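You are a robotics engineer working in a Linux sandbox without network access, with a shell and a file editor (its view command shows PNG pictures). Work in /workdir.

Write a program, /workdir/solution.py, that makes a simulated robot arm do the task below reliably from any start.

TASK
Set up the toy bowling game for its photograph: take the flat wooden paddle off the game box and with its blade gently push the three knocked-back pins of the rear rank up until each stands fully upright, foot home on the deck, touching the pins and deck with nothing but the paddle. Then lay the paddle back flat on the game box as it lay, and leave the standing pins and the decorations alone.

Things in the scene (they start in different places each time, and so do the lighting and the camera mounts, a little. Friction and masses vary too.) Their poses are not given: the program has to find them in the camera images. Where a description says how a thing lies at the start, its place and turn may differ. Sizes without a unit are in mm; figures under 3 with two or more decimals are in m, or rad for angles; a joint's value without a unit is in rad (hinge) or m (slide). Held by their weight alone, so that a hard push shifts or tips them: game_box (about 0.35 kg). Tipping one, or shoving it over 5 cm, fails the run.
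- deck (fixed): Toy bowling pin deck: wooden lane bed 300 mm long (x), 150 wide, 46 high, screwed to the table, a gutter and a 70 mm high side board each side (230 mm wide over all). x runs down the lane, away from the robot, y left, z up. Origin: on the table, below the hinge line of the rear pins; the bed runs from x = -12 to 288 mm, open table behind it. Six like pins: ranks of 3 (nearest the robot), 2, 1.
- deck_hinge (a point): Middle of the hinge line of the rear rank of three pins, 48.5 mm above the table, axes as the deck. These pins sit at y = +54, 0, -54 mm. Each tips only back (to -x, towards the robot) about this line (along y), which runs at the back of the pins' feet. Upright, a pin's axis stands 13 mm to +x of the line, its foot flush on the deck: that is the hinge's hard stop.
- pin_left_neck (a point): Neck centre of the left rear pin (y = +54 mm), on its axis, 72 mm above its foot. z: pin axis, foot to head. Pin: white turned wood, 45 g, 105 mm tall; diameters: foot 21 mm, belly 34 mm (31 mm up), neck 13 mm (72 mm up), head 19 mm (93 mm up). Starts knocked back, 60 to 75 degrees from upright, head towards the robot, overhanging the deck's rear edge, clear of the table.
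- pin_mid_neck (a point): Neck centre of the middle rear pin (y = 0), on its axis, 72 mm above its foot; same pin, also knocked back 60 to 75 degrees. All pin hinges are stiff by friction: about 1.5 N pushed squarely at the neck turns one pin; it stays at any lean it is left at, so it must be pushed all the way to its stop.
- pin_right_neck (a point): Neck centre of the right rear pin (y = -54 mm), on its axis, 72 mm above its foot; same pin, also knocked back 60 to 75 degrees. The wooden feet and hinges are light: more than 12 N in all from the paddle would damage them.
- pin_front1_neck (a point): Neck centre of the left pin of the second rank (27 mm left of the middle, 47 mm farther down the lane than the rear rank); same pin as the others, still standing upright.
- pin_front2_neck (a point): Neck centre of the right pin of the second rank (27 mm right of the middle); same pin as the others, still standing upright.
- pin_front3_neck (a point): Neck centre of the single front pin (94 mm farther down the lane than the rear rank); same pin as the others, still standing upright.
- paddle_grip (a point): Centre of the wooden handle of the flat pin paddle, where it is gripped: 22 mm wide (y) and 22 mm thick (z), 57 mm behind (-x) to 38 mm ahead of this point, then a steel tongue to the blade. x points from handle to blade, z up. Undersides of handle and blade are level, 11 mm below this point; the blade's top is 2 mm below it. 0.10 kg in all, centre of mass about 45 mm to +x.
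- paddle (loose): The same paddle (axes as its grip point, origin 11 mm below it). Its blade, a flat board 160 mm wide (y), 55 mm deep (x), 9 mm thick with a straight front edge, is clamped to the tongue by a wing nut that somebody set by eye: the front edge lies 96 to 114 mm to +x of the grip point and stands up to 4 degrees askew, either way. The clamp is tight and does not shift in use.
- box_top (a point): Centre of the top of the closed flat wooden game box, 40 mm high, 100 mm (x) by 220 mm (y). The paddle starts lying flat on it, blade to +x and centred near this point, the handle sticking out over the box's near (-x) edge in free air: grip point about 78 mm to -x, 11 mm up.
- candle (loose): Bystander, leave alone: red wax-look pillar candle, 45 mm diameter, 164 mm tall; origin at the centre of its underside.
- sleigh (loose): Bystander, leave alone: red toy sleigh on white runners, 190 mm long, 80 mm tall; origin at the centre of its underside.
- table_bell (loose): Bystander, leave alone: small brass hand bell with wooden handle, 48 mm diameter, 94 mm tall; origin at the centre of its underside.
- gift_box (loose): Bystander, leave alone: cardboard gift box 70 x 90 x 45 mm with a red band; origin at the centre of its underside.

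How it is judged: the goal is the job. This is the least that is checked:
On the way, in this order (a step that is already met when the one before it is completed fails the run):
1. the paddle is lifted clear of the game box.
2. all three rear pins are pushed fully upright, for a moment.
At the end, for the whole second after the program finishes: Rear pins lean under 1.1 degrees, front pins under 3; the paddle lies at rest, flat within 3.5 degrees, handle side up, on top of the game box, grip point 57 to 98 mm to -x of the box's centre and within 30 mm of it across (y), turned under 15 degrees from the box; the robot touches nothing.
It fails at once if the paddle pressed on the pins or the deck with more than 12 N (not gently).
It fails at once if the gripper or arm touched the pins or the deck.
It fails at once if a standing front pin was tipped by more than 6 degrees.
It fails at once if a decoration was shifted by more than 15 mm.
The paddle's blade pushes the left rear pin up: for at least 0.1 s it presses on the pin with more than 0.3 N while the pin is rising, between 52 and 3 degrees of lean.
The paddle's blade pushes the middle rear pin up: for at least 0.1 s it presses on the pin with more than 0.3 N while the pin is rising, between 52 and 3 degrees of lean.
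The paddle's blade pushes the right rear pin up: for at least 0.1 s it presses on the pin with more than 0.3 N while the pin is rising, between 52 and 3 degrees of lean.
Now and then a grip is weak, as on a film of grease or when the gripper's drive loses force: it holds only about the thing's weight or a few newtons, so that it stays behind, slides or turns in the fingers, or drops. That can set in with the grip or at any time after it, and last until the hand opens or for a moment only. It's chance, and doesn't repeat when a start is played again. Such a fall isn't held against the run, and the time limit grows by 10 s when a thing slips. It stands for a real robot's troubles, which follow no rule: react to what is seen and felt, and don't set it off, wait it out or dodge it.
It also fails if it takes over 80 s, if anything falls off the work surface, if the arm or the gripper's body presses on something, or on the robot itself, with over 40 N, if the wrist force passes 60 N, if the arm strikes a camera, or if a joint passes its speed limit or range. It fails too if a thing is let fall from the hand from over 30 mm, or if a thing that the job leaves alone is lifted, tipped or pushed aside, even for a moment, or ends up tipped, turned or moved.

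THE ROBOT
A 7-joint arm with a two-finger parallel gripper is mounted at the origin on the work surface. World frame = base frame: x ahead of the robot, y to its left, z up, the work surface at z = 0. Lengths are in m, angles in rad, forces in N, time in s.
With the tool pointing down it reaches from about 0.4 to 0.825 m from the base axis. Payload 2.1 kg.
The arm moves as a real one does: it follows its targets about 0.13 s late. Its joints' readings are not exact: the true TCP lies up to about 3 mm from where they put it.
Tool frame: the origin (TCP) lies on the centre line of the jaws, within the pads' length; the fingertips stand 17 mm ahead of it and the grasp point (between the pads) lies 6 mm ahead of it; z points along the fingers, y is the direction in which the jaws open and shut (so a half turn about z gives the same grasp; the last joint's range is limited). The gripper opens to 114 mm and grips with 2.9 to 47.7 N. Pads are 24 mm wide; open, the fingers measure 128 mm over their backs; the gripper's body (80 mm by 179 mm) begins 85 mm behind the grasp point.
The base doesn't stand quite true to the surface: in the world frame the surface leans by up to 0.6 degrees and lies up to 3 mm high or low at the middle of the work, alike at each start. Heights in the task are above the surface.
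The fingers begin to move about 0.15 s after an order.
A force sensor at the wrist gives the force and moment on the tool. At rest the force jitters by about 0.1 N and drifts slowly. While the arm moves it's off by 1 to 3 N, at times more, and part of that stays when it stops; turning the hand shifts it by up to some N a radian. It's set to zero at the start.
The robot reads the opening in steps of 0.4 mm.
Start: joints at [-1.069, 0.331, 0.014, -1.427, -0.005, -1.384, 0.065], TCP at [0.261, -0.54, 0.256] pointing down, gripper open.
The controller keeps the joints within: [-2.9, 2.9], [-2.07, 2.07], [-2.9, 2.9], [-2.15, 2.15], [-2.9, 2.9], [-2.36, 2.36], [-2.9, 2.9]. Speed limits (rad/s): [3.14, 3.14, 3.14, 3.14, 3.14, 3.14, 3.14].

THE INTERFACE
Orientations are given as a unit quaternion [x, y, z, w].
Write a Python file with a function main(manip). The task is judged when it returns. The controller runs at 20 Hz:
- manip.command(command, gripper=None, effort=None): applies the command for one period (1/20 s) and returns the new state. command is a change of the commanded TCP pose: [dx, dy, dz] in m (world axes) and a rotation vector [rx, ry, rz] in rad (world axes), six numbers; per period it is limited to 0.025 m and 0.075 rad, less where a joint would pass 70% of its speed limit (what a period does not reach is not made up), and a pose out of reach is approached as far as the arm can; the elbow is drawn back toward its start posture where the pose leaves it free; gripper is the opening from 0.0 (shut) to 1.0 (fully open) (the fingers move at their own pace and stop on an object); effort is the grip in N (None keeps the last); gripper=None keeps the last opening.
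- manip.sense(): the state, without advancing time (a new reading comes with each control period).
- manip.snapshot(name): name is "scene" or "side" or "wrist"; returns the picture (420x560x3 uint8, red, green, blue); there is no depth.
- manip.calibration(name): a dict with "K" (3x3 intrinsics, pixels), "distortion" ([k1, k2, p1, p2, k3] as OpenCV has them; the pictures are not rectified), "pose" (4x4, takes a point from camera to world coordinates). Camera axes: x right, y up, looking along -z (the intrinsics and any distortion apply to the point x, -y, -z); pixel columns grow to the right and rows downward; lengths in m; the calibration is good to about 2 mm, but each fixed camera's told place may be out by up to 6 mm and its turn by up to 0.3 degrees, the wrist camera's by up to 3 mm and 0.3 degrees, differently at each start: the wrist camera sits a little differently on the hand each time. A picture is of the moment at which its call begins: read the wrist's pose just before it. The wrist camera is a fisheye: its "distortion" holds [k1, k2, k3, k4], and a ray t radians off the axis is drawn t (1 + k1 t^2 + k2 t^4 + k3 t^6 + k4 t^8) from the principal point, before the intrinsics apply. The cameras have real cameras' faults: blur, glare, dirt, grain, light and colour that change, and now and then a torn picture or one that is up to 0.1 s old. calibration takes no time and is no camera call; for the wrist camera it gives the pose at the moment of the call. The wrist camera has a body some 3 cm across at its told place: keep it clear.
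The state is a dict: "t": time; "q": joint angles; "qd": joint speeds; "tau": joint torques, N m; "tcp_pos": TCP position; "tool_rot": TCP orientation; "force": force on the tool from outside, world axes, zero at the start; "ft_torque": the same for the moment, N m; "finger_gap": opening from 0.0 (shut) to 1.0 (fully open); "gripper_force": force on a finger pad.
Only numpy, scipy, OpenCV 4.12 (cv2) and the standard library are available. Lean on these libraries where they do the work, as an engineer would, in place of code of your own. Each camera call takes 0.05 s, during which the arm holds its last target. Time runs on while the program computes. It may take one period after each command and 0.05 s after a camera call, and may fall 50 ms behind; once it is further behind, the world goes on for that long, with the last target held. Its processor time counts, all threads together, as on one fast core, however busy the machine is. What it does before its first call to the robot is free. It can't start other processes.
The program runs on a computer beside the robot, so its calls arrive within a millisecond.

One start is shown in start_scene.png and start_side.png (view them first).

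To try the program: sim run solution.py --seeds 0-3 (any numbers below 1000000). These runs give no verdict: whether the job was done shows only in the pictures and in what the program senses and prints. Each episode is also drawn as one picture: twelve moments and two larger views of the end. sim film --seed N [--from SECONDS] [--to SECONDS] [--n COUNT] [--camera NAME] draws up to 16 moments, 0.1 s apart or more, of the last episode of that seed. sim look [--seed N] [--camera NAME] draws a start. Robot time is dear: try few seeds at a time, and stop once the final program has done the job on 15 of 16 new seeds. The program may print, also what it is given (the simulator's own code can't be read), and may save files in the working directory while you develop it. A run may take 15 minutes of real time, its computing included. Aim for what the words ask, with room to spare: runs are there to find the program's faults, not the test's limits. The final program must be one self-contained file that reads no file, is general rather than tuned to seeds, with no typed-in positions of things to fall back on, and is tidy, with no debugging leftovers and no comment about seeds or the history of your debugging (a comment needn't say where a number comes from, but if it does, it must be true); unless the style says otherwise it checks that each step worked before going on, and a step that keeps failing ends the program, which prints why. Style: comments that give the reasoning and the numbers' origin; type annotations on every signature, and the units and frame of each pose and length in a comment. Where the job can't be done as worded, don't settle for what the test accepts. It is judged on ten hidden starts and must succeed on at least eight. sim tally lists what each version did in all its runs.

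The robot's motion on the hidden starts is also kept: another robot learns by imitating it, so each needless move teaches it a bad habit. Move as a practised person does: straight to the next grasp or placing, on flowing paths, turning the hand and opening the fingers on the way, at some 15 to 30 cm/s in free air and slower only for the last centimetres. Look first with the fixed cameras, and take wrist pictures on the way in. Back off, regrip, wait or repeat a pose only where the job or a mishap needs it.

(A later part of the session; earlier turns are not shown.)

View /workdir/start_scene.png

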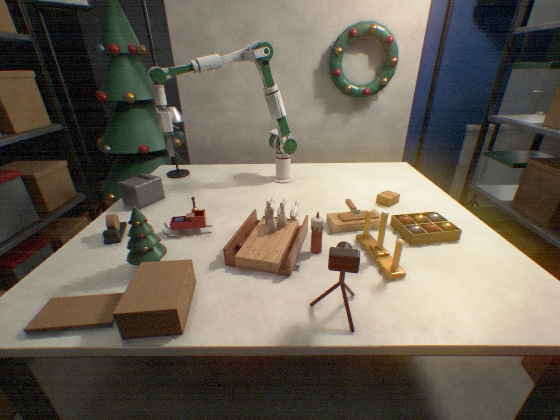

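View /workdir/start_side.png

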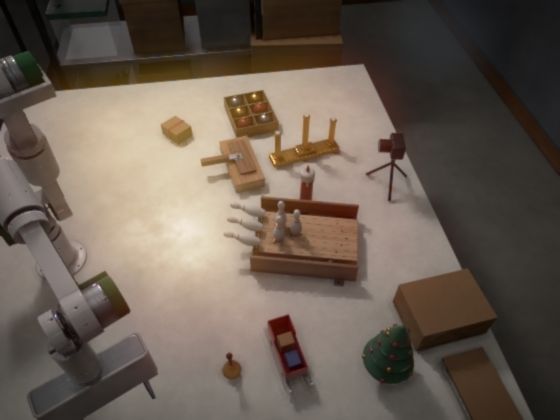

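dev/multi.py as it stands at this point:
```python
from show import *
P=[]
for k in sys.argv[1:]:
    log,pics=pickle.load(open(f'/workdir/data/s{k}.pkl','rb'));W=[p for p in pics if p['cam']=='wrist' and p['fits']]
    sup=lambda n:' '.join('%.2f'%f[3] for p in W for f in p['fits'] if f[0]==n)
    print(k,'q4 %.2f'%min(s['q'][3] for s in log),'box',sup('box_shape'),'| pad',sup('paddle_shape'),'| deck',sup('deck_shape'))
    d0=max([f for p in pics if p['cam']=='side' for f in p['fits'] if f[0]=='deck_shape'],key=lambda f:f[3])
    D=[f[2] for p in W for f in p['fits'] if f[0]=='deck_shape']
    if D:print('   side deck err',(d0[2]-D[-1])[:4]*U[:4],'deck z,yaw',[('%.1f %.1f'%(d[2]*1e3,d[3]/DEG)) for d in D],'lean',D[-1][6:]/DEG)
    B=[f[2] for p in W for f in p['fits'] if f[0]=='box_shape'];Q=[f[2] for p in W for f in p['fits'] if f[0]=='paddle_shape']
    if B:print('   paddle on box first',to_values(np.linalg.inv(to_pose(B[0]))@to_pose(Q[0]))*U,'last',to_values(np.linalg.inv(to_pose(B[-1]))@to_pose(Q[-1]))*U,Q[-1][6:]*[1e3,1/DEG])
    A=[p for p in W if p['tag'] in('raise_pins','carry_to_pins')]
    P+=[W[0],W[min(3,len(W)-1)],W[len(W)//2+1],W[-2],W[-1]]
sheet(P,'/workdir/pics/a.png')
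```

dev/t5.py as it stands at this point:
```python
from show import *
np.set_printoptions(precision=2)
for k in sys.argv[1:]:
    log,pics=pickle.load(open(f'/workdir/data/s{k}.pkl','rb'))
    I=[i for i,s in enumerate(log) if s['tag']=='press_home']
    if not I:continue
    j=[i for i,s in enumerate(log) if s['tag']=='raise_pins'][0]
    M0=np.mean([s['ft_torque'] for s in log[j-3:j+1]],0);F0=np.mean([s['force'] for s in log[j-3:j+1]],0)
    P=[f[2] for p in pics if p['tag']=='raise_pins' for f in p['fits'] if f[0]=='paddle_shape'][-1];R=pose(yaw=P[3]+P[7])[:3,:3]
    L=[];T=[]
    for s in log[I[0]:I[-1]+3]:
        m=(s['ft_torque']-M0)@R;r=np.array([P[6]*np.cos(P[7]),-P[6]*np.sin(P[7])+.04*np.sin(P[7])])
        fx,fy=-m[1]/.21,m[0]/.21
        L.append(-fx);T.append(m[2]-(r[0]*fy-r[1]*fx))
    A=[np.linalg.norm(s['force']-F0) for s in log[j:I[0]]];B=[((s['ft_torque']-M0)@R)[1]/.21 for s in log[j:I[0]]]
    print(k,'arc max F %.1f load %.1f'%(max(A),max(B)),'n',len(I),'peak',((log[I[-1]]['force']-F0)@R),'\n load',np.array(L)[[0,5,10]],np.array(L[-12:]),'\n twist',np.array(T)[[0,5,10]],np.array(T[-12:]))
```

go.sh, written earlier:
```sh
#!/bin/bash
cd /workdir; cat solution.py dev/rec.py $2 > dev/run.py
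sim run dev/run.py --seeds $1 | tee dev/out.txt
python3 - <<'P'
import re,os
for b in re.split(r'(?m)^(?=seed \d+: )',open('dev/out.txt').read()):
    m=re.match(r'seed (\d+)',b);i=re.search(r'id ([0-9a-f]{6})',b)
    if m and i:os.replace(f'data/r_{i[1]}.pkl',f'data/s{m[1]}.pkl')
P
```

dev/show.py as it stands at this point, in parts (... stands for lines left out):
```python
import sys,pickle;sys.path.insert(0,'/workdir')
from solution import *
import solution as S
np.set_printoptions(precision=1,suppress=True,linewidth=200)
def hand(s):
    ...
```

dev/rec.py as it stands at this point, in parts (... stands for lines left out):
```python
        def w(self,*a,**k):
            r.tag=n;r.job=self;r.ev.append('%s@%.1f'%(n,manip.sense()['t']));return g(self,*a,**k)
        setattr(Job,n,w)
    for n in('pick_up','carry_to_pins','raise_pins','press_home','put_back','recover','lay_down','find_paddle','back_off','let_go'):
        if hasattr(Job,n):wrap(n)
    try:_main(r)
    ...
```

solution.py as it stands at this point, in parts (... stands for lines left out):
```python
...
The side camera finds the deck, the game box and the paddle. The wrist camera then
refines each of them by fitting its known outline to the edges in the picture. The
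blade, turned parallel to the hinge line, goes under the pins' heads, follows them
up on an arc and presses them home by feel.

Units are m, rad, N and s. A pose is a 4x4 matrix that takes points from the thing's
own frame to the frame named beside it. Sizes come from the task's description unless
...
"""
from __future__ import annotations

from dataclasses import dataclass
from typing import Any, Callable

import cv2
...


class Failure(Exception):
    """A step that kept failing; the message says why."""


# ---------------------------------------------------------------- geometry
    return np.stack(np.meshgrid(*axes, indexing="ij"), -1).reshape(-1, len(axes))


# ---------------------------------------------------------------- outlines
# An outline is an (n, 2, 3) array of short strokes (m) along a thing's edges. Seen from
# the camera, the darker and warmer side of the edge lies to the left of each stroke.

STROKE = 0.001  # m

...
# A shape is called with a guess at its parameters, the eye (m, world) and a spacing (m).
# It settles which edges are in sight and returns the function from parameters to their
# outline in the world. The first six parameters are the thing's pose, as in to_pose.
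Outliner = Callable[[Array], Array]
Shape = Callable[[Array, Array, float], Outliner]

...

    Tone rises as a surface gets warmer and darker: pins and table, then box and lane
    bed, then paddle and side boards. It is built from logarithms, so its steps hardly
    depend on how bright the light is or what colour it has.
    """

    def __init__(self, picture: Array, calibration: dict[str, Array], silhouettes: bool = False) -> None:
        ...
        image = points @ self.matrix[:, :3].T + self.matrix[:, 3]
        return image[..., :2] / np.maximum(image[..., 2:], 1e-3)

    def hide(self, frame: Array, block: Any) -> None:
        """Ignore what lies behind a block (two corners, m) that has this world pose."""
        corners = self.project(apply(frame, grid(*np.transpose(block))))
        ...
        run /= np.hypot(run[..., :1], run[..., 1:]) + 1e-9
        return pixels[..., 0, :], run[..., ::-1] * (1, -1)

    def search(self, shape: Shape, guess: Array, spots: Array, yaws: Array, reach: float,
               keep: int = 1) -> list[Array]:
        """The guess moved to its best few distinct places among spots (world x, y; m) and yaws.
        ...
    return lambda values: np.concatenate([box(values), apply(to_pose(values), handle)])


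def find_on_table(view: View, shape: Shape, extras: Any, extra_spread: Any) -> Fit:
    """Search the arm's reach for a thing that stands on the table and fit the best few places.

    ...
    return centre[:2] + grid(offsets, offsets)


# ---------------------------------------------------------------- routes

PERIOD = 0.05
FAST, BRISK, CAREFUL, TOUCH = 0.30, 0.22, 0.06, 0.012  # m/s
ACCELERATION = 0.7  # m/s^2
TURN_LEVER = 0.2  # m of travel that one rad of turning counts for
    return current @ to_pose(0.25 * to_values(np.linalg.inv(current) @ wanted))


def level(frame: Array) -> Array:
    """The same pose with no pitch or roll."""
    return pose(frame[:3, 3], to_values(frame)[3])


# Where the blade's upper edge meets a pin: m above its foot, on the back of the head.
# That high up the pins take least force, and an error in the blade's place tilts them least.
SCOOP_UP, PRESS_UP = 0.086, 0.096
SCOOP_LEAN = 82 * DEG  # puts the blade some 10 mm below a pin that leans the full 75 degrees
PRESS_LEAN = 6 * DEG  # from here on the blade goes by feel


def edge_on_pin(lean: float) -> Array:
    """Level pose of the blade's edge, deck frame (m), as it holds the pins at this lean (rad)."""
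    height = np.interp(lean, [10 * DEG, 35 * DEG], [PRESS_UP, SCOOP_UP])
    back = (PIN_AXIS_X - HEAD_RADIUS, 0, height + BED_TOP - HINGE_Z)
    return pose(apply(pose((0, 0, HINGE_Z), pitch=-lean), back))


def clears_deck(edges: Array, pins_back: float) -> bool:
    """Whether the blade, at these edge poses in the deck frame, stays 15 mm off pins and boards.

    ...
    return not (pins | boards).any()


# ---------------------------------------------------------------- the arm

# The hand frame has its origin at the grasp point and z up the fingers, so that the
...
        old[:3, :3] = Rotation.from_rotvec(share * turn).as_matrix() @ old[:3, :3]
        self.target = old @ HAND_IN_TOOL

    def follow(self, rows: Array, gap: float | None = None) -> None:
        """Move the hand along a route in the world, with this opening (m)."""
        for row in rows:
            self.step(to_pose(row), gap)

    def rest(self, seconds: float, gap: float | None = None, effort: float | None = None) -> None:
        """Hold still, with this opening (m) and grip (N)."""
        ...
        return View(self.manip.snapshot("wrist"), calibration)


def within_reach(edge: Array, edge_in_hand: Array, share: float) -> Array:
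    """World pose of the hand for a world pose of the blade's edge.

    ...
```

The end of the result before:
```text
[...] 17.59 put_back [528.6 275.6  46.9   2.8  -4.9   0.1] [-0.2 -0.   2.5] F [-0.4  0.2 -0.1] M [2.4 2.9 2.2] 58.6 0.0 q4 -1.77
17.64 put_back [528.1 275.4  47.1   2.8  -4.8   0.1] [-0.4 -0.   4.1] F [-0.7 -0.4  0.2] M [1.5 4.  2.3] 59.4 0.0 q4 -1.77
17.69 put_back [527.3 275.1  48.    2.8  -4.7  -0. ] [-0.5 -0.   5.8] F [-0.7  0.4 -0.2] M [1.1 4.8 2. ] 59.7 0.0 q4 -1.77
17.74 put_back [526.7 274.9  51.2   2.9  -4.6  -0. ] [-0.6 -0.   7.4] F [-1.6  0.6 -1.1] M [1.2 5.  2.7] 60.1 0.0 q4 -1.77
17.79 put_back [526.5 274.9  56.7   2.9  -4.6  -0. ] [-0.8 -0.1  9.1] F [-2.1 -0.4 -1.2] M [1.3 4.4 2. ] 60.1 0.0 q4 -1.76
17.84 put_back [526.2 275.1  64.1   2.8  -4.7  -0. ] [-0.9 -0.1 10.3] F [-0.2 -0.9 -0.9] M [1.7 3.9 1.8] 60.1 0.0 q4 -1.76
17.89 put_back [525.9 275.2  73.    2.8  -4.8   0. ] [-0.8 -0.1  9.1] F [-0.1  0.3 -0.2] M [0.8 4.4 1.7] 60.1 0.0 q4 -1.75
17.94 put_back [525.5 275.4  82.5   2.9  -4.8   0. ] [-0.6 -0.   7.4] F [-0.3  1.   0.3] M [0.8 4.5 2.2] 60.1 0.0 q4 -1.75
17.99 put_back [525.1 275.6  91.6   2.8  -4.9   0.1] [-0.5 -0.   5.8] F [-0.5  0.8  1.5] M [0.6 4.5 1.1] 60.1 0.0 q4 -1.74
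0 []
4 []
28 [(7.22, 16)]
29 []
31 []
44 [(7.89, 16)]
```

```bash
cd /workdir; python3 - <<'E'
s=open('/workdir/dev/head.py').read()
s=s.replace("from dataclasses import dataclass\n","import copy\nfrom dataclasses import dataclass\n")
s=s.replace('''up on an arc and presses them home by feel.
''','''up on an arc and presses them home by feel. Wrist pictures on the way show how the
paddle sits in the fingers: a small slip is allowed for, after a large one the paddle
is laid down and gripped anew, and a dropped paddle is looked for and picked up.
''')
s=s.replace('''    """A step that kept failing; the message says why."""
''','''    """The job cannot go on; the message says why."""


class Mishap(Exception):
    """A step went wrong in a way that another try may put right."""
''')
s=s.replace('''

# ---------------------------------------------------------------- outlines
''','''

def level(frame: Array) -> Array:
    """The same pose with no pitch or roll."""
    return pose(frame[:3, 3], to_values(frame)[3])


def square(half_width: float, step: float) -> Array:
    """A square grid of level shifts (x, y, 0; m) around zero."""
    offsets = np.arange(-half_width, half_width + step / 2, step)
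    return grid(offsets, offsets, [0])


def varied(values: Array, index: int, changes: Any) -> Array:
    """Copies of the values, one to a row, with each of the changes added at this index."""
    return values + np.outer(changes, np.arange(len(values)) == index)


# ---------------------------------------------------------------- outlines
''')
s=s.replace('''Outliner = Callable''','''YAW, PITCH = 3, 4  # their places among the parameters
Outliner = Callable''')
a=s.index('    def search(');b=s.index('    def fit(')
s=s[:a]+'''    def search(self, shape: Shape, guesses: Array, shifts: Array, reach: float, keep: int = 1) -> list[Array]:
        """The best few distinct parameters, of every guess moved by every shift (x, y, z; m).

        Each scores by the step in tone across its outline, `reach` pixels to either side.
        """
        tone = cv2.GaussianBlur(self.tone, (0, 0), reach / 2)
        tone[self.usable == 0] = np.nan
        # Shifting a thing adds the same vector to all its homogeneous pixels.
        slides = (shifts @ self.matrix[:, :3].T).astype(np.float32)
        scores = np.empty((len(shifts), len(guesses)))
        for k, guess in enumerate(guesses):
            outline = shape(guess, self.eye, 0.018)(guess)
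            across, down = (reach * self.edges(outline)[1].T).astype(np.float32)
            image = (outline[:, 0] @ self.matrix[:, :3].T + self.matrix[:, 3]).astype(np.float32)
            u, v, depth = (slides[:, axis, None] + image[:, axis] for axis in range(3))
            u, v = u / depth, v / depth
            high, low = (cv2.remap(tone, u + side * across, v + side * down, cv2.INTER_NEAREST,
                                   borderValue=np.nan) for side in (1, -1))
            # Capping the step keeps one strong edge from outvoting a whole outline.
            scores[:, k] = cv2.patchNaNs(np.clip(high - low, -0.1, 0.1), 0).mean(1)
        found = []
        for _ in range(keep):
            shift, k = np.unravel_index(np.argmax(scores), scores.shape)
            scores[np.linalg.norm(shifts - shifts[shift], axis=1) < 0.02] = -1
            found.append(np.r_[guesses[k][:3] + shifts[shift], guesses[k][3:]])
        return found

'''+s[b:]
s=s.replace('''    def hide(self''','''    def within(self, frame: Array) -> View:
        """The same picture, with the frame that has this world pose in the world's place."""
        view = copy.copy(self)
        view.matrix, view.eye = self.matrix @ frame, apply(np.linalg.inv(frame), self.eye)
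        return view

    def hide(self''')
a=s.index('def find_on_table(')
s=s[:a]+'''def best_fit(view: View, shape: Shape, starts: list[Array], spread: Any, reaches: Any = (8, 4, 2.5)) -> Fit:
    """The best supported of the fits from several starts; the arguments are as in View.fit."""
    return max((view.fit(shape, start, spread, reaches) for start in starts), key=lambda fit: fit.support)


def find_on_table(view: View, shape: Shape, extras: Any, extra_spread: Any) -> Fit:
    """Search the arm's reach for a thing that stands on the table and fit the best few places.

    Deck and box point away from the robot, so only yaws within 54 degrees of x are tried.
    """
    spots = grid(np.arange(0.3, 0.9, 0.01), np.arange(-0.6, 0.6, 0.01), [0])  # m, world
    spots = spots[np.abs(np.linalg.norm(spots, axis=1) - 0.68) < 0.22]
    middle = spots.mean(0)
    guesses = varied(np.r_[middle, 0, 0, 0, extras], YAW, np.arange(-54, 55, 6) * DEG)
    starts = view.search(shape, guesses, spots - middle, 2.5, keep=3)
    return best_fit(view, shape, starts, np.r_[0.01, 0.01, FIXED, 0.1, FIXED, FIXED, extra_spread], (4, 2.5))
'''
s=s.replace('''    depend on how bright the light is or what colour it has.
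''','''    depend on how bright the light is or what colour it has. With `silhouettes`, tone
    tells only wood from table, which holds up better under glare.
''')
open('/workdir/dev/head.py','w').write(s)

s=open('/workdir/dev/tail.py').read()
s=s[s.index('\n\n# ---------------------------------------------------------------- routes'):]
a=s.index('def level(');b=s.index('# Where the blade')
s=s[:a]+s[b:]
s=s.replace("0.30, 0.22, 0.06, 0.012","0.30, 0.25, 0.06, 0.012")
s=s[:s.index('def clears_deck(')]+'''def paddle_rim(edge: Array, behind: float) -> Array:
    """Points (m) under a paddle whose edge has this pose, as far as `behind` m back from it."""
    return apply(edge, grid(np.linspace(-behind, 0, 4), np.linspace(-BLADE_HALF, BLADE_HALF, 9), [BLADE_BLOCK[0][2]]))


def clears_deck(points: Array, lean: float, margin: float = 0.015) -> bool:
    """Whether points (m, deck frame) stay a margin (m) off the boards and off pins at this lean (rad)."""
    x, y, z = points.T
    pins = (x > -0.105 * np.sin(lean) - margin) & (np.abs(y) < REAR_PIN_Y[0] + PIN_LOBES[0, 1] + margin)
    boards = (x > DECK_REAR - margin) & (np.abs(y) < BOARD_HALF + margin) & (z < BOARD_TOP + margin)
    return not (pins | boards).any()


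def blade_clears_deck(edges: Array, lean: float) -> bool:
    """Whether a route of the blade's edge (deck frame) is clear until it is square behind the pins."""
    aside = edges[np.abs(edges[:, 1]) > 0.012]
    return all(clears_deck(paddle_rim(to_pose(edge), BLADE_DEPTH), lean) for edge in aside)


'''+s[s.index('# ---------------------------------------------------------------- the arm'):s.index('def within_reach(')]
s=s.replace('''    def follow(self, rows: Array, gap: float | None = None) -> None:
        """Move the hand along a route in the world, with this opening (m)."""
        for row in rows:
            self.step(to_pose(row), gap)
''','''    def move(self, *goals: Array, speed: float, gap: float | None = None) -> None:
        """Move the hand by way of world poses to the last of them, at a speed (m/s) and opening (m)."""
        for row in route(*(point(frame, speed) for frame in (self.target, *goals))):
            self.step(to_pose(row), gap)
''')
s+='''def within_reach(pivot: Array, hand_in_pivot: Array) -> Array:
    """World pose of the hand, given relative to a world pose and tipped about it if need be.

    Close to the base the elbow would shut before an upright hand got there. Tipping the
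    hand forwards, as with a shovel, swings the wrist outwards.
    """
    tip = 0.0
    for _ in range(3):
        spare = np.linalg.norm(apply(pivot @ pose(pitch=tip) @ hand_in_pivot, WRIST) - SHOULDER) - ELBOW_SHUT
        tip = max(0.0, tip - spare / WRIST[2])
    return pivot @ pose(pitch=tip) @ hand_in_pivot


def raised(frame: Array, height: float) -> Array:
    """A pose moved straight up in its parent frame by a height (m)."""
    return pose((0, 0, height)) @ frame


# ---------------------------------------------------------------- the job

OPEN_GAP = 0.060  # m: 19 mm each side of the handle covers the side camera's error
FIRM = 47.7  # N, the most: the pins' load on the blade tries to twist the handle in the pads
LOOSE = 2.9  # N, the least: lets the handle swivel in the pads
GOOD_FIT = 0.45  # least support of a fit that is believed; true fits mostly have 0.6 to 0.9
MOST_TILT, MOST_SLIDE = 12 * DEG, 0.012  # rad, m: slips up to this are allowed for, not regripped
CARRY_Z = 0.09  # m above the table: the blade's top, carried clear over the game box
# The paddle balances on the last 10 mm of its handle, so it goes back 6 mm farther onto
# the box than the usual 78 mm (m, box frame). The pads still stay 10 mm off the box.
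SAFE_GRIP_X = -0.072
JAMMED = 8.0  # N on the blade: well over the 4 to 5 that lift the pins, well under the 12 allowed
TRIES = 5


class Job:
    """The steps of the job and what is known about the scene."""

    def __init__(self, manip: Any) -> None:
        self.deck, box = self.survey(manip)  # parameters of deck_shape, world
        self.box = to_pose(box)  # world
        self.paddle = np.r_[to_values(self.box @ pose(GRIP_ON_BOX)), MEAN_REACH, 0]  # as it lies, world
        self.home: Array | None = None  # where the paddle goes back to, box frame
        self.holding = False
        self.held = self.gripped = self.paddle  # once holding: in the hand frame, now and as gripped
        self.lean = 75 * DEG  # the most that any rear pin may lean
        self.pins_up = False
        self.arm = Arm(manip)
        # The deck's pose (world) and the blade edge's (hand frame) as used for steering,
        # which trail the estimates; and the wrist's readings with the blade in free air.
        self.steered_deck = self.steered_edge = np.eye(4)
        self.free_force = self.free_moment = np.zeros(3)

    @property
    def deck_frame(self) -> Array:
        """The deck's pose in the world, taken as level."""
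        return level(to_pose(self.deck))

    @property
    def edge_in_hand(self) -> Array:
        """Pose of the blade's edge in the hand frame."""
        return to_pose(self.held) @ blade_frame(*self.held[6:])

    @property
    def handle_in_fingers(self) -> bool:
        """Whether the fingers stand the handle's width apart."""
        return abs(self.arm.gap - 2 * HANDLE_HALF) < 0.004

    # ------------------------------------------------------------ seeing

    @staticmethod
    def survey(manip: Any) -> tuple[Array, Array]:
        """Parameters of the deck and of the box in the world, from the side camera."""
        calibration = manip.calibration("side")
        for _ in range(TRIES):
            # The median of three pictures is rid of a torn one and has less grain.
            picture = np.median([manip.snapshot("side") for _ in range(3)], axis=0)
            deck = find_on_table(View(picture, calibration), deck_shape, [67 * DEG] * 3, [0.05] * 3)
            box = find_on_table(View(picture, calibration, silhouettes=True), box_with_handle_shape, [], [])
            if min(deck.support, box.support) > 0.35:
                return deck.values, box.values
        raise Failure("the side camera does not show both the deck and the game box")

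    def fit_box(self, view: View) -> Array:
        """The box's world pose from a picture, or as known so far if the picture does not show it."""
        guesses = varied(to_values(self.box), YAW, np.arange(-9, 10, 3) * DEG)
        start = view.search(box_shape, guesses, square(0.028, 0.004), 4)[0]
        fit = view.fit(box_shape, start, [0.005, 0.005, 0.005, 0.05, 0.005, 0.005], (6, 2.5))
        return level(fit.frame) if fit.support > GOOD_FIT else self.box

    def see_lying_paddle(self, view: View) -> bool:
        """Refine the pose of the paddle where it lies; False if it is not seen there."""
        known = self.home is not None  # then the blade's reach and skew have been measured
        if not known:
            self.box = self.fit_box(view)
            self.paddle[2] = self.box[2, 3] + GRIP_ON_BOX[2]
        guesses = varied(self.paddle, YAW, np.arange(-10, 11, 2) * DEG)
        start = view.search(paddle_shape, guesses, square(0.024, 0.003), 4)[0]
        blade = [0.001, 0.005] if known else [0.006, 0.05]
        fit = view.fit(paddle_shape, start, [0.005, 0.005, 0.003, 0.05, 0.005, 0.005, *blade])
        if fit.support > GOOD_FIT:
            self.paddle = fit.values
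        return fit.support > GOOD_FIT

    def see_held_paddle(self, view: View) -> bool:
        """Measure how the paddle sits in the hand; False if it is not seen there."""
        view = view.within(self.arm.hand)
        # The pads leave the handle free only to swivel and slide between them.
        spread = [0.003, 0.001, 0.0005, 0.03, 0.06, 0.005, 0.001, 0.01]
        fit = view.fit(paddle_shape, self.held, spread)
        if fit.support < GOOD_FIT + 0.1:
            guesses = varied(self.gripped, PITCH, np.arange(-30, 111, 5) * DEG)
            shifts = grid(np.arange(-0.024, 0.049, 0.004), [0], np.arange(-0.048, 0.017, 0.004))
            spread[2] = 0.003
            wide = best_fit(view, paddle_shape, view.search(paddle_shape, guesses, shifts, 4, keep=2), spread)
            fit = wide if wide.support > fit.support + 0.1 else fit
        if fit.support > GOOD_FIT:
            self.held = fit.values
        return fit.support > GOOD_FIT

    @property
    def hold_is_usable(self) -> bool:
        """Whether the paddle, as last seen, sits nearly as it was gripped."""
        slip = self.held - self.gripped
        return np.linalg.norm(slip[:3]) < MOST_SLIDE and abs(slip[PITCH]) < MOST_TILT

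    def check_hold(self) -> View:
        """Make sure of the hold with a wrist picture, and return that with the blade masked."""
        for _ in range(2):  # one bad picture is no proof of a slip
            view = self.arm.look()
            if self.see_held_paddle(view) and self.hold_is_usable:
                view.hide(self.arm.hand @ self.edge_in_hand, BLADE_BLOCK)
                return view
        raise Mishap("the paddle slipped in the fingers")

    def see_deck(self, view: View) -> bool:
        """Refine the deck's pose and the pins' leans; False if the picture does not show them."""
        guess = np.r_[self.deck[:6], np.minimum(self.deck[6:], self.lean)]
        start = view.search(deck_shape, varied(guess, YAW, np.array([-2, 0, 2]) * DEG), square(0.021, 0.003), 5)[0]
        fit = view.fit(deck_shape, start, [0.005, 0.005, 0.005, 0.02, 0.005, 0.005, 0.1, 0.1, 0.1])
        # Far back, the pins' heads are white against the table, so less of the outline shows.
        seen = fit.support > GOOD_FIT - (0.1 if self.lean > 60 * DEG else 0)
        if seen:
            self.deck = fit.values
        return seen

    def insist_on_deck(self) -> None:
        """Take wrist pictures, usually just one, until the deck is seen."""
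        if not any(self.see_deck(self.check_hold()) for _ in range(3)):
            raise Mishap("the wrist camera does not see the pins where they should be")

    # ------------------------------------------------------------ taking the paddle

    def grasp_pose(self) -> Array:
        """World pose of the hand on the handle of the lying paddle."""
        hand = within_reach(raised(pose(self.paddle[:3], *self.paddle[3:5]), 0.001), np.eye(4))
        # Keep the pads' lower corners (12 mm to each side, 11 mm down) 4 mm off the table.
        lowest = apply(hand, [(-0.012, 0, -0.011), (0.012, 0, -0.011)])[:, 2].min()
        return raised(hand, max(0.0, self.deck[2] + 0.004 - lowest) if self.paddle[2] < BOX_TOP else 0.0)

    def come_to_handle(self) -> None:
        """Bring the open fingers down around the handle, correcting the aim on the way."""
        arm, aim = self.arm, self.grasp_pose()
        start, above = point(arm.target, FAST), point(raised(aim, 0.14), FAST)
        above[2] = min(above[2], start[2])
        # Swing round the base, so as to stay outside the arm's inner limit.
        middle = (start + above) / 2
        middle[:2] *= (np.hypot(*start[:2]) + np.hypot(*above[:2])) / 2 / np.hypot(*middle[:2])
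        near = raised(aim, min(0.06, above[2] - aim[2, 3]))
        first_aim, seen = aim, False
        for row in route(start, middle, above, point(near, 0.1), point(aim, CAREFUL)):
            aim = eased(aim, self.grasp_pose())
            arm.step(aim @ np.linalg.inv(first_aim) @ to_pose(row), OPEN_GAP)
            if not seen and np.linalg.norm(row[:3] - first_aim[:3, 3]) < 0.055:
                seen = any(self.see_lying_paddle(arm.look()) for _ in range(3))
                if not seen:
                    raise Mishap("the wrist camera does not see the paddle where it should lie")

    def pick_up(self) -> None:
        """Grip the handle and measure how the paddle sits in the hand."""
        arm = self.arm
        if np.linalg.norm(arm.target[:3, 3] - self.paddle[:3]) < 0.05:
            arm.move(self.grasp_pose(), speed=CAREFUL)
        else:
            self.come_to_handle()
        arm.step(arm.target, 0.0, FIRM)
        self.see_lying_paddle(arm.look())  # a last correction, while the fingers get going
        for _ in range(20):
            arm.step(eased(arm.target, self.grasp_pose()))
            if arm.state["gripper_force"] > 0.8 * FIRM:
                break
        view = arm.look()
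        guess = np.r_[to_values(np.linalg.inv(arm.hand) @ to_pose(self.paddle)), self.paddle[6:]]
        fit = view.within(arm.hand).fit(paddle_shape, guess, [0.003, 0.003, 0.003, 0.03, 0.003, 0.003, 0.003, 0.02])
        self.held = self.gripped = fit.values if fit.support > GOOD_FIT else guess
        if self.home is None:
            self.box = self.fit_box(view)
            home = to_values(np.linalg.inv(self.box) @ arm.hand @ to_pose(self.held))
            self.home = pose((max(home[0], SAFE_GRIP_X), home[1], GRIP_ON_BOX[2] - 0.002), home[YAW])
        self.holding = True
        if not self.handle_in_fingers:
            raise Mishap("the fingers missed the handle")

    # ------------------------------------------------------------ steering the blade

    def start_steering(self) -> Array:
        """Begin a move of the blade; returns its edge's commanded pose in the deck frame."""
        self.steered_deck, self.steered_edge = self.deck_frame, self.edge_in_hand
        return np.linalg.inv(self.steered_deck) @ self.arm.target @ self.steered_edge

    def steer(self, edge: Array) -> None:
        """Command the blade's edge to a pose in the deck frame for one period, and mind the grip."""
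        arm = self.arm
        self.steered_deck = eased(self.steered_deck, self.deck_frame)
        self.steered_edge = eased(self.steered_edge, self.edge_in_hand)
        arm.step(within_reach(self.steered_deck @ edge, np.linalg.inv(self.steered_edge)))
        if not self.handle_in_fingers:
            raise Mishap("the paddle left the fingers")
        if arm.state["gripper_force"] < 0.6 * FIRM:  # the grip gave way: see what that did
            self.check_hold()
            self.check_hold()
            if arm.state["gripper_force"] < 0.6 * FIRM:
                raise Mishap("the grip has lost its force")

    def carry(self, edges: Array, checks: Any) -> None:
        """Steer the blade along a route in the deck frame, checking the hold at these rows."""
        for k, edge in enumerate(edges):
            if k in checks and k < len(edges) - 1:
                self.check_hold()  # takes the row's period, which keeps the pace even
            else:
                self.steer(to_pose(edge))

    def leaving(self) -> list[Array]:
        """The first points (deck frame) of a carry: from where the blade is, up to carrying height."""
        start = self.start_steering()
        if start[2, 3] < BOX_TOP and not clears_deck(paddle_rim(start, BLADE_DEPTH), self.lean):
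            # Dropped under the pins' heads: draw it out low before lifting it.
            way = (start, raised(start, 0.015), pose((-0.125 - start[0, 3], 0, 0.015)) @ start)
            self.carry(route(*(point(frame, 0.1) for frame in way)), ())
            start = way[-1]
        lifted = raised(level(start), CARRY_Z - start[2, 3])
        return [point(start, 0.1)] + [point(lifted, BRISK)] * bool(start[2, 3] < CARRY_Z - 0.01)

    def pins_push_back(self) -> tuple[float, float]:
        """The force (N) against the blade along the lane, and its moment (N m) about the middle pin.

        Both come from the wrist's moments, which are far less noisy than its forces.
        """
        moment = (self.arm.state["ft_torque"] - self.free_moment) @ self.deck_frame[:3, :3]
        sensor = apply(np.linalg.inv(self.deck_frame) @ self.arm.hand, (0, 0, SENSOR_UP))
        lever = edge_on_pin(self.lean)[:3, 3] - sensor
        along, across = moment[1] / lever[2], -moment[0] / lever[2]
        return -along, moment[2] - (lever[0] * across - lever[1] * along)

    # ------------------------------------------------------------ the pins

    def carry_to_pins(self) -> None:
        """Lift the paddle and bring its blade in under the heads of the rear pins."""
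        first = self.leaving()
        under = edge_on_pin(self.lean + SCOOP_BELOW)
        for back in np.arange(0.05, 0.15, 0.01):  # swing no wider than it takes
            behind = point(under, BRISK, (-back, 0, 0))
            middle = (first[-1] + behind) / 2
            middle[0], middle[2] = min(first[-1][0], behind[0]), first[-1][2]
            edges = route(*first, middle, behind, point(under, 0.1, (-0.035, 0, 0)), point(under, CAREFUL))
            if blade_clears_deck(edges, self.lean):
                break
        # A paddle that stayed behind shows once the hand, three periods late, is 25 mm up.
        lifted = np.argmax(edges[:, 2] > edges[0, 2] + 0.025) + 3
        self.carry(edges, (lifted, (lifted + len(edges)) // 2))

    def raise_pins(self) -> None:
        """Follow the pins' heads up their arc until they are nearly upright."""
        self.insist_on_deck()
        self.free_force, self.free_moment = self.arm.state["force"], self.arm.state["ft_torque"]
        leans = np.linspace(self.lean + SCOOP_BELOW, PRESS_LEAN, 12)
        speeds = np.interp(leans, [PRESS_LEAN, 20 * DEG], [2 * TOUCH, 0.05])
        looks = [lean for lean in (55 * DEG, 35 * DEG, 18 * DEG) if lean < self.lean]
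        for edge in route(*(point(edge_on_pin(lean), speed) for lean, speed in zip(leans, speeds))):
            self.steer(to_pose(edge))
            if max(self.pins_push_back()[0], np.linalg.norm(self.arm.state["force"] - self.free_force)) > JAMMED:
                raise Mishap("the blade met something that does not give")
            lean = np.arctan2(PIN_AXIS_X - HEAD_RADIUS - edge[0], edge[2] - HINGE_Z)
            if looks and lean < looks[0]:
                view = self.check_hold()
                self.lean = looks.pop(0) + 3 * DEG  # the arm is that much behind
                self.see_deck(view)

    def press_home(self) -> None:
        """Push on by feel until all three pins are at their stops.

        The pins' friction takes about 3.5 N, and what is pressed beyond that falls on the
        stops. With only an outer pin home, 2.5 N more makes over 0.1 N m about the middle
        pin, so the blade is let turn with that moment until little of it is left.
        """
        upright = to_values(edge_on_pin(0))
        edge = np.r_[edge_on_pin(PRESS_LEAN)[0, 3], upright[1:]]
        wanted = float(np.clip(self.pins_push_back()[0] + 3.5, 6.5, 7.5))  # N
        home_for = 0
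        for _ in range(round(5 / PERIOD)):
            self.steer(to_pose(edge))
            load, twist = self.pins_push_back()
            home_for = home_for + 1 if load > wanted - 1 and abs(twist) < 0.06 else 0
            if home_for == 2:
                return
            if edge[0] > upright[0] + 0.015:  # the arm gives only some 5 mm under this load
                break
            # The arm yields about 0.7 mm a newton; these gains settle without much overshoot.
            edge[0] += np.clip(0.0002 * (wanted - load), -2 * TOUCH * PERIOD, TOUCH * PERIOD)
            if load > wanted - 2.5:
                edge[YAW] += np.clip(twist, -0.2, 0.2) * 0.6 * DEG
        raise Mishap("the pins' stops were not felt")

    def check_pins(self) -> None:
        """Draw the blade off the pins and confirm in a picture that they stay up."""
        start = self.start_steering()
        self.carry(route(point(start, 0.1), point(start, 0.1, (-0.025, 0, 0))), ())
        last_lean, self.lean = self.lean, 0.0
        for _ in range(2):
            # A picture tells the leans only to about a degree; the stops were the finer test.
            if self.see_deck(self.check_hold()) and self.deck[6:].max() < 2 * DEG:
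                self.pins_up = True
                return
        self.lean = last_lean
        raise Mishap("a pin is not upright")

    # ------------------------------------------------------------ laying the paddle down

    def resting_hand(self, place: Array) -> Array:
        """World pose of the hand once the paddle lies flat at a world pose.

        The hand leans to make up for a small tilt of the paddle in the fingers.
        """
        grasp = np.linalg.inv(to_pose(self.held))[:3, 3]
        tilt = min(self.held[PITCH], MOST_TILT) if self.hold_is_usable else 0.0
        return within_reach(place @ pose(grasp, -self.held[YAW], -tilt), np.eye(4))

    def swivel(self, place: Array, droop: float) -> Array:
        """World pose of the hand with the blade's edge at its place and the paddle drooping (rad)."""
        hand, edge = self.resting_hand(place), pose((self.held[6], 0, UNDERSIDE))
        hand[:3, 3] = (place @ edge @ pose(pitch=droop) @ np.linalg.inv(place @ edge) @ hand)[:3, 3]
        return hand

    def droop(self, place: Array) -> float:
        """How far (rad) the paddle will point down when the hand has its resting attitude."""
        return self.held[PITCH] + to_values(self.resting_hand(place))[PITCH]

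    def let_go(self, place: Array) -> None:
        """From just above a world pose, lay the paddle flat there and open the fingers."""
        arm, droop = self.arm, self.droop(place)
        if droop > 3 * DEG:
            # The edge lands first. A loose grip lets the handle swivel down about it.
            arm.move(self.swivel(place, droop), speed=CAREFUL)
            arm.rest(0.15, effort=LOOSE)
            arm.move(*(self.swivel(place, angle) for angle in np.linspace(droop, 0, 8)[1:]), speed=0.1)
            arm.rest(0.15)
        else:
            free = arm.state["force"][2]
            for _ in range(14):  # 8 mm at most, twice the error in the height
                arm.step(raised(arm.target, -TOUCH * PERIOD))
                if arm.state["force"][2] > free + 2:
                    arm.step(raised(arm.target, 2 * TOUCH * PERIOD))  # what the arm was still to go
                    break
        for _ in range(12):
            arm.step(arm.target, OPEN_GAP, FIRM)
            if arm.gap > 0.7 * OPEN_GAP:
                break
        self.holding = False
        self.paddle = np.r_[to_values(place), self.held[6:]]

    def put_back(self) -> None:
        """Carry the paddle to the box, lay it down as it lay and take the hand away."""
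        first, place = self.leaving(), self.box @ self.home
        goal = raised(np.linalg.inv(self.deck_frame) @ self.swivel(place, self.droop(place)) @ self.edge_in_hand, 0.002)
        for back in np.arange(0.01, 0.15, 0.01):
            # Coming in from behind keeps the blade away from what stands beyond the box.
            edges = route(*first, first[-1] + (-back, 0, 0, 0, 0, 0, 0) + np.r_[np.zeros(6), BRISK - first[-1][6]],
                          point(goal, BRISK, (-0.03, 0, 0.06)), point(raised(goal, 0.025), 0.1), point(goal, 0.025))
            if blade_clears_deck(edges, 0):
                break
        left = np.linalg.norm(edges[:, :3] - goal[:3, 3], axis=1)
        self.carry(edges, (np.argmax(left < 0.18), np.argmax(left < 0.02)))
        self.let_go(place)
        self.arm.move(raised(self.arm.target, 0.07), speed=BRISK)

    def check_laid(self) -> None:
        """Confirm in a picture that the paddle lies on the box as the task asks."""
        for _ in range(3):
            view = self.arm.look()
            self.box = self.fit_box(view)
            if self.see_lying_paddle(view):
                x, y, z, yaw = to_values(np.linalg.inv(self.box) @ to_pose(self.paddle))[:4]
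                if -0.09 < x < -0.06 and abs(y) < 0.026 and abs(z - GRIP_ON_BOX[2]) < 0.01 and abs(yaw) < 12 * DEG:
                    return
        raise Mishap("the paddle does not lie on the box as it should")

    # ------------------------------------------------------------ mishaps

    def place_to_regrip(self) -> Array:
        """World pose for laying the paddle down close by: on the box if over it, else on the table."""
        hand, reach = level(self.arm.target), self.held[6]
        edge = (self.arm.target @ self.edge_in_hand)[:3, 3]
        x, y, _ = apply(np.linalg.inv(self.box), edge)
        if x > -BOX_HALF_X and abs(y) < 0.07 and edge[2] > BOX_TOP - 0.005:
            return self.box @ self.home
        hand[:3, 3] = *edge[:2], self.deck[2] - UNDERSIDE
        shifts = grid(np.arange(0, -0.16, -0.01), np.arange(-0.15, 0.151, 0.01), [0])
        for shift in shifts[np.argsort(np.linalg.norm(shifts, axis=1))]:
            rim = paddle_rim(hand @ pose(shift), reach - HANDLE_REAR)
            x, y, _ = np.abs(apply(np.linalg.inv(self.box), rim)).T
            off_box = np.all((x > BOX_HALF_X + 0.02) | (y > BOX_HALF_Y + 0.02))
            # The wide margin is for the wrist camera, which hangs over the blade.
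            if off_box and clears_deck(apply(np.linalg.inv(self.deck_frame), rim), self.lean, 0.04):
                return hand @ pose(shift - (reach, 0, 0))
        raise Failure("there is no free place to lay the paddle down")

    def lay_down(self) -> None:
        """Lay a badly held paddle down, so that it can be gripped anew."""
        arm, place = self.arm, self.place_to_regrip()
        landing = raised(self.swivel(place, max(0.0, self.droop(place))), 0.003)
        arm.move(raised(landing, max(0.0, arm.target[2, 3] - landing[2, 3])), landing, speed=0.12)
        self.let_go(place)

    def find_paddle(self) -> None:
        """Rise, look down for a paddle that is not where it was meant to lie, and measure its pose."""
        arm = self.arm
        above = level(arm.target)
        above[2, 3] = 0.16
        arm.move(within_reach(above, np.eye(4)), speed=BRISK, gap=OPEN_GAP)
        arm.rest(0.2)
        # Height of the grip point (m) and pitch: flat on the table or on the box, or
        # propped on the box by its blade or by its handle.
        attitudes = ((-UNDERSIDE, 0), (GRIP_ON_BOX[2], 0), (0.035, -25 * DEG), (0.05, 22 * DEG))
        guesses = np.concatenate([
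            varied(np.r_[above[:2, 3], self.deck[2] + z, to_values(above)[YAW], pitch, 0, self.paddle[6:]],
                   YAW, np.arange(-72, 73, 6) * DEG) for z, pitch in attitudes])
        for _ in range(2):
            view = arm.look()
            starts = view.search(paddle_shape, guesses, square(0.16, 0.006), 4, keep=4)
            fit = best_fit(view, paddle_shape, starts, [0.005, 0.005, 0.01, 0.05, 0.15, 0.1, 0.001, 0.005])
            if fit.support > GOOD_FIT + 0.1:
                self.paddle = fit.values
                return
        raise Failure("the paddle was lost and does not lie where it can be picked up")

    def recover(self) -> None:
        """After a mishap, get to where the paddle is either well held or lies ready to be gripped."""
        arm = self.arm
        arm.step(arm.hand)  # stop where the hand is, which takes off any pressure
        arm.rest(0.2)
        view = arm.look()
        box = self.fit_box(view)
        if np.linalg.norm(box[:2, 3] - self.box[:2, 3]) > 0.006:  # more than a far view's error: it was nudged
            self.box = box
        if self.holding and self.handle_in_fingers:
            if not self.see_held_paddle(view):
                # Out of sight between the fingers, it hangs as low as the table lets it.
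                self.held = self.gripped.copy()
                self.held[PITCH] = np.arcsin(np.clip((arm.hand[2, 3] + UNDERSIDE) / self.held[6], 0.5, 1))
            if self.hold_is_usable and arm.state["gripper_force"] > 0.6 * FIRM:
                return
            self.lay_down()
            if self.see_lying_paddle(arm.look()):
                return
        self.holding = False
        self.find_paddle()

    def run(self) -> None:
        """Do whichever steps are still to be done, recovering from mishaps."""
        for tries_left in reversed(range(TRIES)):
            try:
                if not self.holding:
                    self.pick_up()
                if not self.pins_up:
                    self.carry_to_pins()
                    self.raise_pins()
                    self.press_home()
                    self.check_pins()
                self.put_back()
                self.check_laid()
                return
            except Mishap as mishap:
                if not tries_left:
                    raise Failure(f"{mishap}, at the last of {TRIES} tries") from mishap
                print(f"Trying again: {mishap}.")
                self.recover()


def main(manip: Any) -> None:
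    """Do the job, or print why it could not be done."""
    try:
        Job(manip).run()
        print("Done: the pins are up and the paddle is back on the box.")
    except Failure as failure:
        print(f"Stopped: {failure}.")
'''
s=s.replace("SCOOP_LEAN = 82 * DEG  # puts the blade some 10 mm below a pin that leans the full 75 degrees","SCOOP_BELOW = 7 * DEG  # more than the pins' lean: the blade comes in some 10 mm clear of them")
s=s.replace("first[-1] + (-back, 0, 0, 0, 0, 0, 0) + np.r_[np.zeros(6), BRISK - first[-1][6]],","np.r_[first[-1][0] - back, first[-1][1:6], BRISK],")
open('/workdir/dev/tail.py','w').write(s)
E
cat dev/head.py dev/tail.py > solution.py; sed -i "s/'back_off','let_go'/'check_pins','check_laid','let_go'/" dev/rec.py; python3 -c "import solution"; dev/go.sh 4,28,31,1,2,3,5,6 | grep -v drawn;  python3 dev/multi.py 4 28 31 1 2 3 5 6; python3 dev/t5.py 4 28 31 1 2 3 5 6
```

```text
seed 4: ran (16.63 s, 0.33 s of it while the program computed)
  peaks (forces smoothed over 0.04 s; joint_speed as a share of its limit): {'wrist_N': 7.07, 'joint_speed': 0.2}
  printed:
    Done: the pins are up and the paddle is back on the box.
    pick_up@0.5 carry_to_pins@5.3 raise_pins@7.1 press_home@10.0 check_pins@11.3 put_back@11.7 let_go@13.7 check_laid@15.3
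    id 41d76d
seed 28: ran (17.15 s, 0.25 s of it while the program computed)
  peaks (forces smoothed over 0.04 s; joint_speed as a share of its limit): {'wrist_N': 7.44, 'joint_speed': 0.29}
  printed:
    Done: the pins are up and the paddle is back on the box.
    pick_up@0.4 carry_to_pins@5.1 raise_pins@7.3 press_home@10.2 check_pins@11.4 put_back@11.8 let_go@14.4 check_laid@15.8
    id 9e8179
seed 31: ran (18.61 s, 0.16 s of it while the program computed)
  peaks (forces smoothed over 0.04 s; joint_speed as a share of its limit): {'wrist_N': 6.98, 'joint_speed': 0.34}
  printed:
    Done: the pins are up and the paddle is back on the box.
    pick_up@0.3 carry_to_pins@5.0 raise_pins@8.4 press_home@11.2 check_pins@12.5 put_back@12.9 let_go@15.8 check_laid@17.3
    id 795b55
seed 1: ran (18.72 s, 0.37 s of it while the program computed)
  peaks (forces smoothed over 0.04 s; joint_speed as a share of its limit): {'wrist_N': 7.26, 'joint_speed': 0.3}
  printed:
    Done: the pins are up and the paddle is back on the box.
    pick_up@0.5 carry_to_pins@5.7 raise_pins@8.7 press_home@11.5 check_pins@12.7 put_back@13.1 let_go@15.8 check_laid@17.4
    id 018d12
seed 2: ran (17.52 s, 0.32 s of it while the program computed)
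  peaks (forces smoothed over 0.04 s; joint_speed as a share of its limit): {'wrist_N': 7.96, 'joint_speed': 0.34}
  printed:
    Done: the pins are up and the paddle is back on the box.
    pick_up@0.5 carry_to_pins@5.5 raise_pins@7.8 press_home@10.6 check_pins@11.8 put_back@12.3 let_go@14.7 check_laid@16.2
    id 610f6c
seed 3: ran (17.82 s, 0.17 s of it while the program computed)
  peaks (forces smoothed over 0.04 s; joint_speed as a share of its limit): {'wrist_N': 7.71, 'joint_speed': 0.31}
  printed:
    Done: the pins are up and the paddle is back on the box.
    pick_up@0.3 carry_to_pins@5.3 raise_pins@7.8 press_home@10.6 check_pins@12.0 put_back@12.4 let_go@14.9 check_laid@16.5
    id 258b18
seed 5: ran (16.22 s, 0.22 s of it while the program computed)
  peaks (forces smoothed over 0.04 s; joint_speed as a share of its limit): {'wrist_N': 7.2, 'joint_speed': 0.3}
  printed:
    Done: the pins are up and the paddle is back on the box.
    pick_up@0.4 carry_to_pins@5.1 raise_pins@7.2 press_home@10.0 check_pins@11.2 put_back@11.7 let_go@13.4 check_laid@14.9
    id 2c5491
seed 6: ran (17.82 s, 0.23 s of it while the program computed)
  peaks (forces smoothed over 0.04 s; joint_speed as a share of its limit): {'wrist_N': 7.11, 'joint_speed': 0.31}
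  printed:
    Done: the pins are up and the paddle is back on the box.
    pick_up@0.4 carry_to_pins@5.6 raise_pins@8.2 press_home@11.0 check_pins@12.3 put_back@12.7 let_go@14.9 check_laid@16.5
    id 61fb81
8 run
4 q4 -1.95 box 0.86 0.88 0.87 0.91 | pad 0.75 0.87 0.71 0.76 0.85 0.77 0.76 0.71 0.76 0.77 0.70 0.85 0.82 0.84 | deck 0.31 0.38 0.82 0.86 0.81 0.71
   side deck err [-1.1 -7.3  8.9 -1.1] deck z,yaw ['-7.3 -27.4', '-5.4 -27.5', '-8.7 -25.9', '-8.7 -25.8', '-8.6 -25.9', '-8.9 -26.1'] lean [ 1.  -0.9 -0.7]
   paddle on box first [-76.6   1.6  46.2  -1.4  -0.4   0.6] last [-69.1   0.8  46.4  -1.   -0.5   0.4] [105.7   4.3]
28 q4 -2.06 box 0.89 0.80 0.83 0.90 | pad 0.72 0.79 0.66 0.62 0.77 0.75 0.76 0.75 0.78 0.77 0.82 0.64 0.65 | deck 0.54 0.70 0.81 0.87 0.75
   side deck err [-5.6 -1.8  7.4 -0.9] deck z,yaw ['-6.5 -40.0', '-6.7 -39.9', '-7.1 -39.9', '-7.0 -39.9', '-7.4 -39.9'] lean [ 0.3 -0.2 -0.7]
   paddle on box first [-79.2   6.6  46.2   2.7  -0.2   0.3] last [-69.6   6.8  48.4   2.5   0.    0.1] [104.9  -2.4]
31 q4 -2.09 box 0.88 0.88 0.90 0.90 | pad 0.74 0.72 0.60 0.87 0.88 0.89 0.82 0.83 0.78 0.79 0.81 0.73 0.82 | deck 0.58 0.84 0.77 0.83 0.75
   side deck err [-9.2 -3.1  4.5 -0.7] deck z,yaw ['-5.6 13.5', '-5.8 13.4', '-6.0 13.5', '-5.8 13.5', '-4.5 13.7'] lean [-0.8 -0.5 -0.3]
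   paddle on box first [-75.   -3.3  43.7   3.9  -0.3   0.3] last [-69.9  -6.2  45.5   4.7  -0.4   0.1] [101.1  -1.4]
1 q4 -2.09 box 0.91 0.87 0.82 0.94 | pad 0.67 0.76 0.69 0.70 0.84 0.73 0.70 0.67 0.68 0.69 0.76 0.72 0.83 | deck 0.63 0.35 0.47 0.77 0.67
   side deck err [ 1.6 -8.4  5.1 -1.1] deck z,yaw ['-5.5 2.4', '-6.6 2.9', '-5.0 2.3', '-4.4 2.3', '-5.1 2.3'] lean [-0.4 -0.8  0.8]
   paddle on box first [-78.  -11.4  46.4   0.6  -0.4   0.4] last [-68.3  -8.5  46.1   1.2  -0.5   0.2] [103.7  -1. ]
2 q4 -2.03 box 0.90 0.87 0.87 0.88 | pad 0.93 0.99 0.90 0.90 0.91 0.84 0.85 0.85 0.82 0.87 0.92 0.91 0.93 | deck 0.56 0.80 0.87 0.87 0.78
   side deck err [10.5  2.6  7.3 -1.1] deck z,yaw ['-7.0 -9.0', '-6.6 -9.1', '-7.0 -8.9', '-7.1 -9.0', '-7.3 -8.8'] lean [ 0.6 -1.7 -1.3]
   paddle on box first [-83.2   4.2  47.3  -3.3  -0.4   0.4] last [-69.    3.7  47.4  -3.3  -0.5   0.2] [109.5   4. ]
3 q4 -2.09 box 0.89 0.86 0.91 0.91 | pad 0.70 0.78 0.67 0.76 0.84 0.85 0.79 0.79 0.74 0.76 0.80 0.72 0.69 | deck 0.60 0.80 0.82 0.78 0.72
   side deck err [ 2.4 -3.4  5.  -1.2] deck z,yaw ['-4.1 -1.6', '-4.6 -1.7', '-4.8 -1.7', '-5.0 -1.5', '-5.0 -1.4'] lean [ 1.4 -1.4 -0.5]
   paddle on box first [-73.5  -9.8  49.4  -1.7  -0.3   0.5] last [-69.3  -8.2  44.1  -0.7  -0.9   0.4] [116.   -1.7]
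5 q4 -2.09 box 0.86 0.82 0.81 0.82 | pad 0.69 0.67 0.60 0.56 0.70 0.67 0.68 0.66 0.66 0.70 0.61 0.69 0.66 | deck 0.56 0.73 0.79 0.76 0.68
   side deck err [-4.9  0.7  5.8 -0.3] deck z,yaw ['-6.5 -4.8', '-5.9 -4.9', '-6.1 -4.9', '-6.0 -4.7', '-5.8 -4.7'] lean [ 0.8 -0.1 -1.2]
   paddle on box first [-81.6  11.5  52.7  -3.9  -0.2   0.6] last [-68.9  11.2  52.2  -6.6  -0.3   0.6] [112.2   1.1]
6 q4 -2.09 box 0.86 0.69 0.75 0.73 | pad 0.69 0.74 0.68 0.83 0.83 0.82 0.84 0.81 0.76 0.81 0.76 0.74 0.82 0.71 0.63 | deck 0.56 0.69 0.81 0.78 0.74
   side deck err [ 4.2  5.9  3.9 -1.9] deck z,yaw ['-3.1 -13.5', '-3.3 -13.5', '-3.4 -13.5', '-3.2 -13.3', '-3.9 -13.4'] lean [ 0.9 -1.5  0.8]
   paddle on box first [-80.   -8.1  49.2  -4.3  -0.    0.2] last [-68.4  -4.9  44.5  -5.3  -0.    0. ] [111.6  -1.1]
4 arc max F 5.3 load 3.7 n 26 peak [-7.15  2.97  1.92] 
 load [2.82 2.92 2.95] [2.88 2.88 2.87 2.85 3.4  4.04 4.8  5.28 5.64 5.92 6.06 6.05] 
 twist [-0.19 -0.17 -0.17] [-0.17 -0.18 -0.18 -0.18 -0.2  -0.22 -0.27 -0.31 -0.33 -0.35 -0.36 -0.35]
28 arc max F 5.0 load 3.4 n 25 peak [-6.08  3.19  1.6 ] 
 load [2.43 2.53 2.49] [2.46 2.51 2.53 2.51 3.01 3.71 4.45 4.98 5.32 5.52 5.69 5.72] 
 twist [-0.2 -0.2 -0.2] [-0.19 -0.2  -0.2  -0.2  -0.2  -0.23 -0.28 -0.32 -0.36 -0.37 -0.39 -0.38]
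31 arc max F 5.4 load 3.7 n 25 peak [-6.21 -1.29  1.01] 
 load [2.94 2.95 2.82] [2.82 2.84 2.81 2.84 3.37 3.88 4.72 5.4  5.82 6.1  6.32 6.26] 
 twist [0.09 0.08 0.08] [0.08 0.09 0.09 0.08 0.11 0.08 0.11 0.09 0.09 0.08 0.07 0.07]
1 arc max F 4.7 load 4.6 n 23 peak [-7.15 -0.33  2.6 ] 
 load [3.52 3.3  3.13] [3.09 3.08 3.07 3.34 3.96 4.69 5.5  5.92 6.34 6.62 6.77 6.92] 
 twist [ 0.01 -0.01 -0.01] [-0.01 -0.01 -0.01 -0.03 -0.07 -0.04 -0.03 -0.04 -0.03 -0.03 -0.02 -0.02]
2 arc max F 5.0 load 4.0 n 25 peak [-7.14  1.56  2.57] 
 load [3.16 3.14 3.14] [3.11 3.13 3.13 3.13 3.46 4.16 4.98 5.65 6.14 6.52 6.7  6.75] 
 twist [-0.09 -0.09 -0.09] [-0.09 -0.09 -0.09 -0.09 -0.07 -0.1  -0.11 -0.14 -0.15 -0.16 -0.16 -0.17]
3 arc max F 5.0 load 4.4 n 27 peak [-7.32  1.21  1.12] 
 load [3.43 3.44 3.36] [3.35 3.31 3.67 4.32 5.07 5.68 6.13 6.45 6.74 6.79 6.82 6.91] 
 twist [-0.01 -0.01 -0.  ] [-0.01 -0.02 -0.05 -0.06 -0.08 -0.1  -0.09 -0.09 -0.08 -0.07 -0.06 -0.08]
5 arc max F 5.3 load 4.1 n 25 peak [-6.55  1.09  0.98] 
 load [2.95 3.   2.94] [2.94 2.89 2.94 2.97 3.53 4.34 5.16 5.69 6.07 6.34 6.66 6.57] 
 twist [-0.05 -0.06 -0.08] [-0.04 -0.07 -0.06 -0.05 -0.11 -0.11 -0.13 -0.13 -0.13 -0.13 -0.12 -0.12]
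6 arc max F 5.1 load 4.5 n 25 peak [-7.19  1.07  1.08] 
 load [3.27 3.27 3.11] [3.17 3.17 3.14 3.15 3.18 4.   4.85 5.5  5.99 6.3  6.58 6.61] 
 twist [-0.08 -0.07 -0.08] [-0.08 -0.09 -0.08 -0.09 -0.09 -0.1  -0.11 -0.12 -0.14 -0.15 -0.16 -0.15]
```

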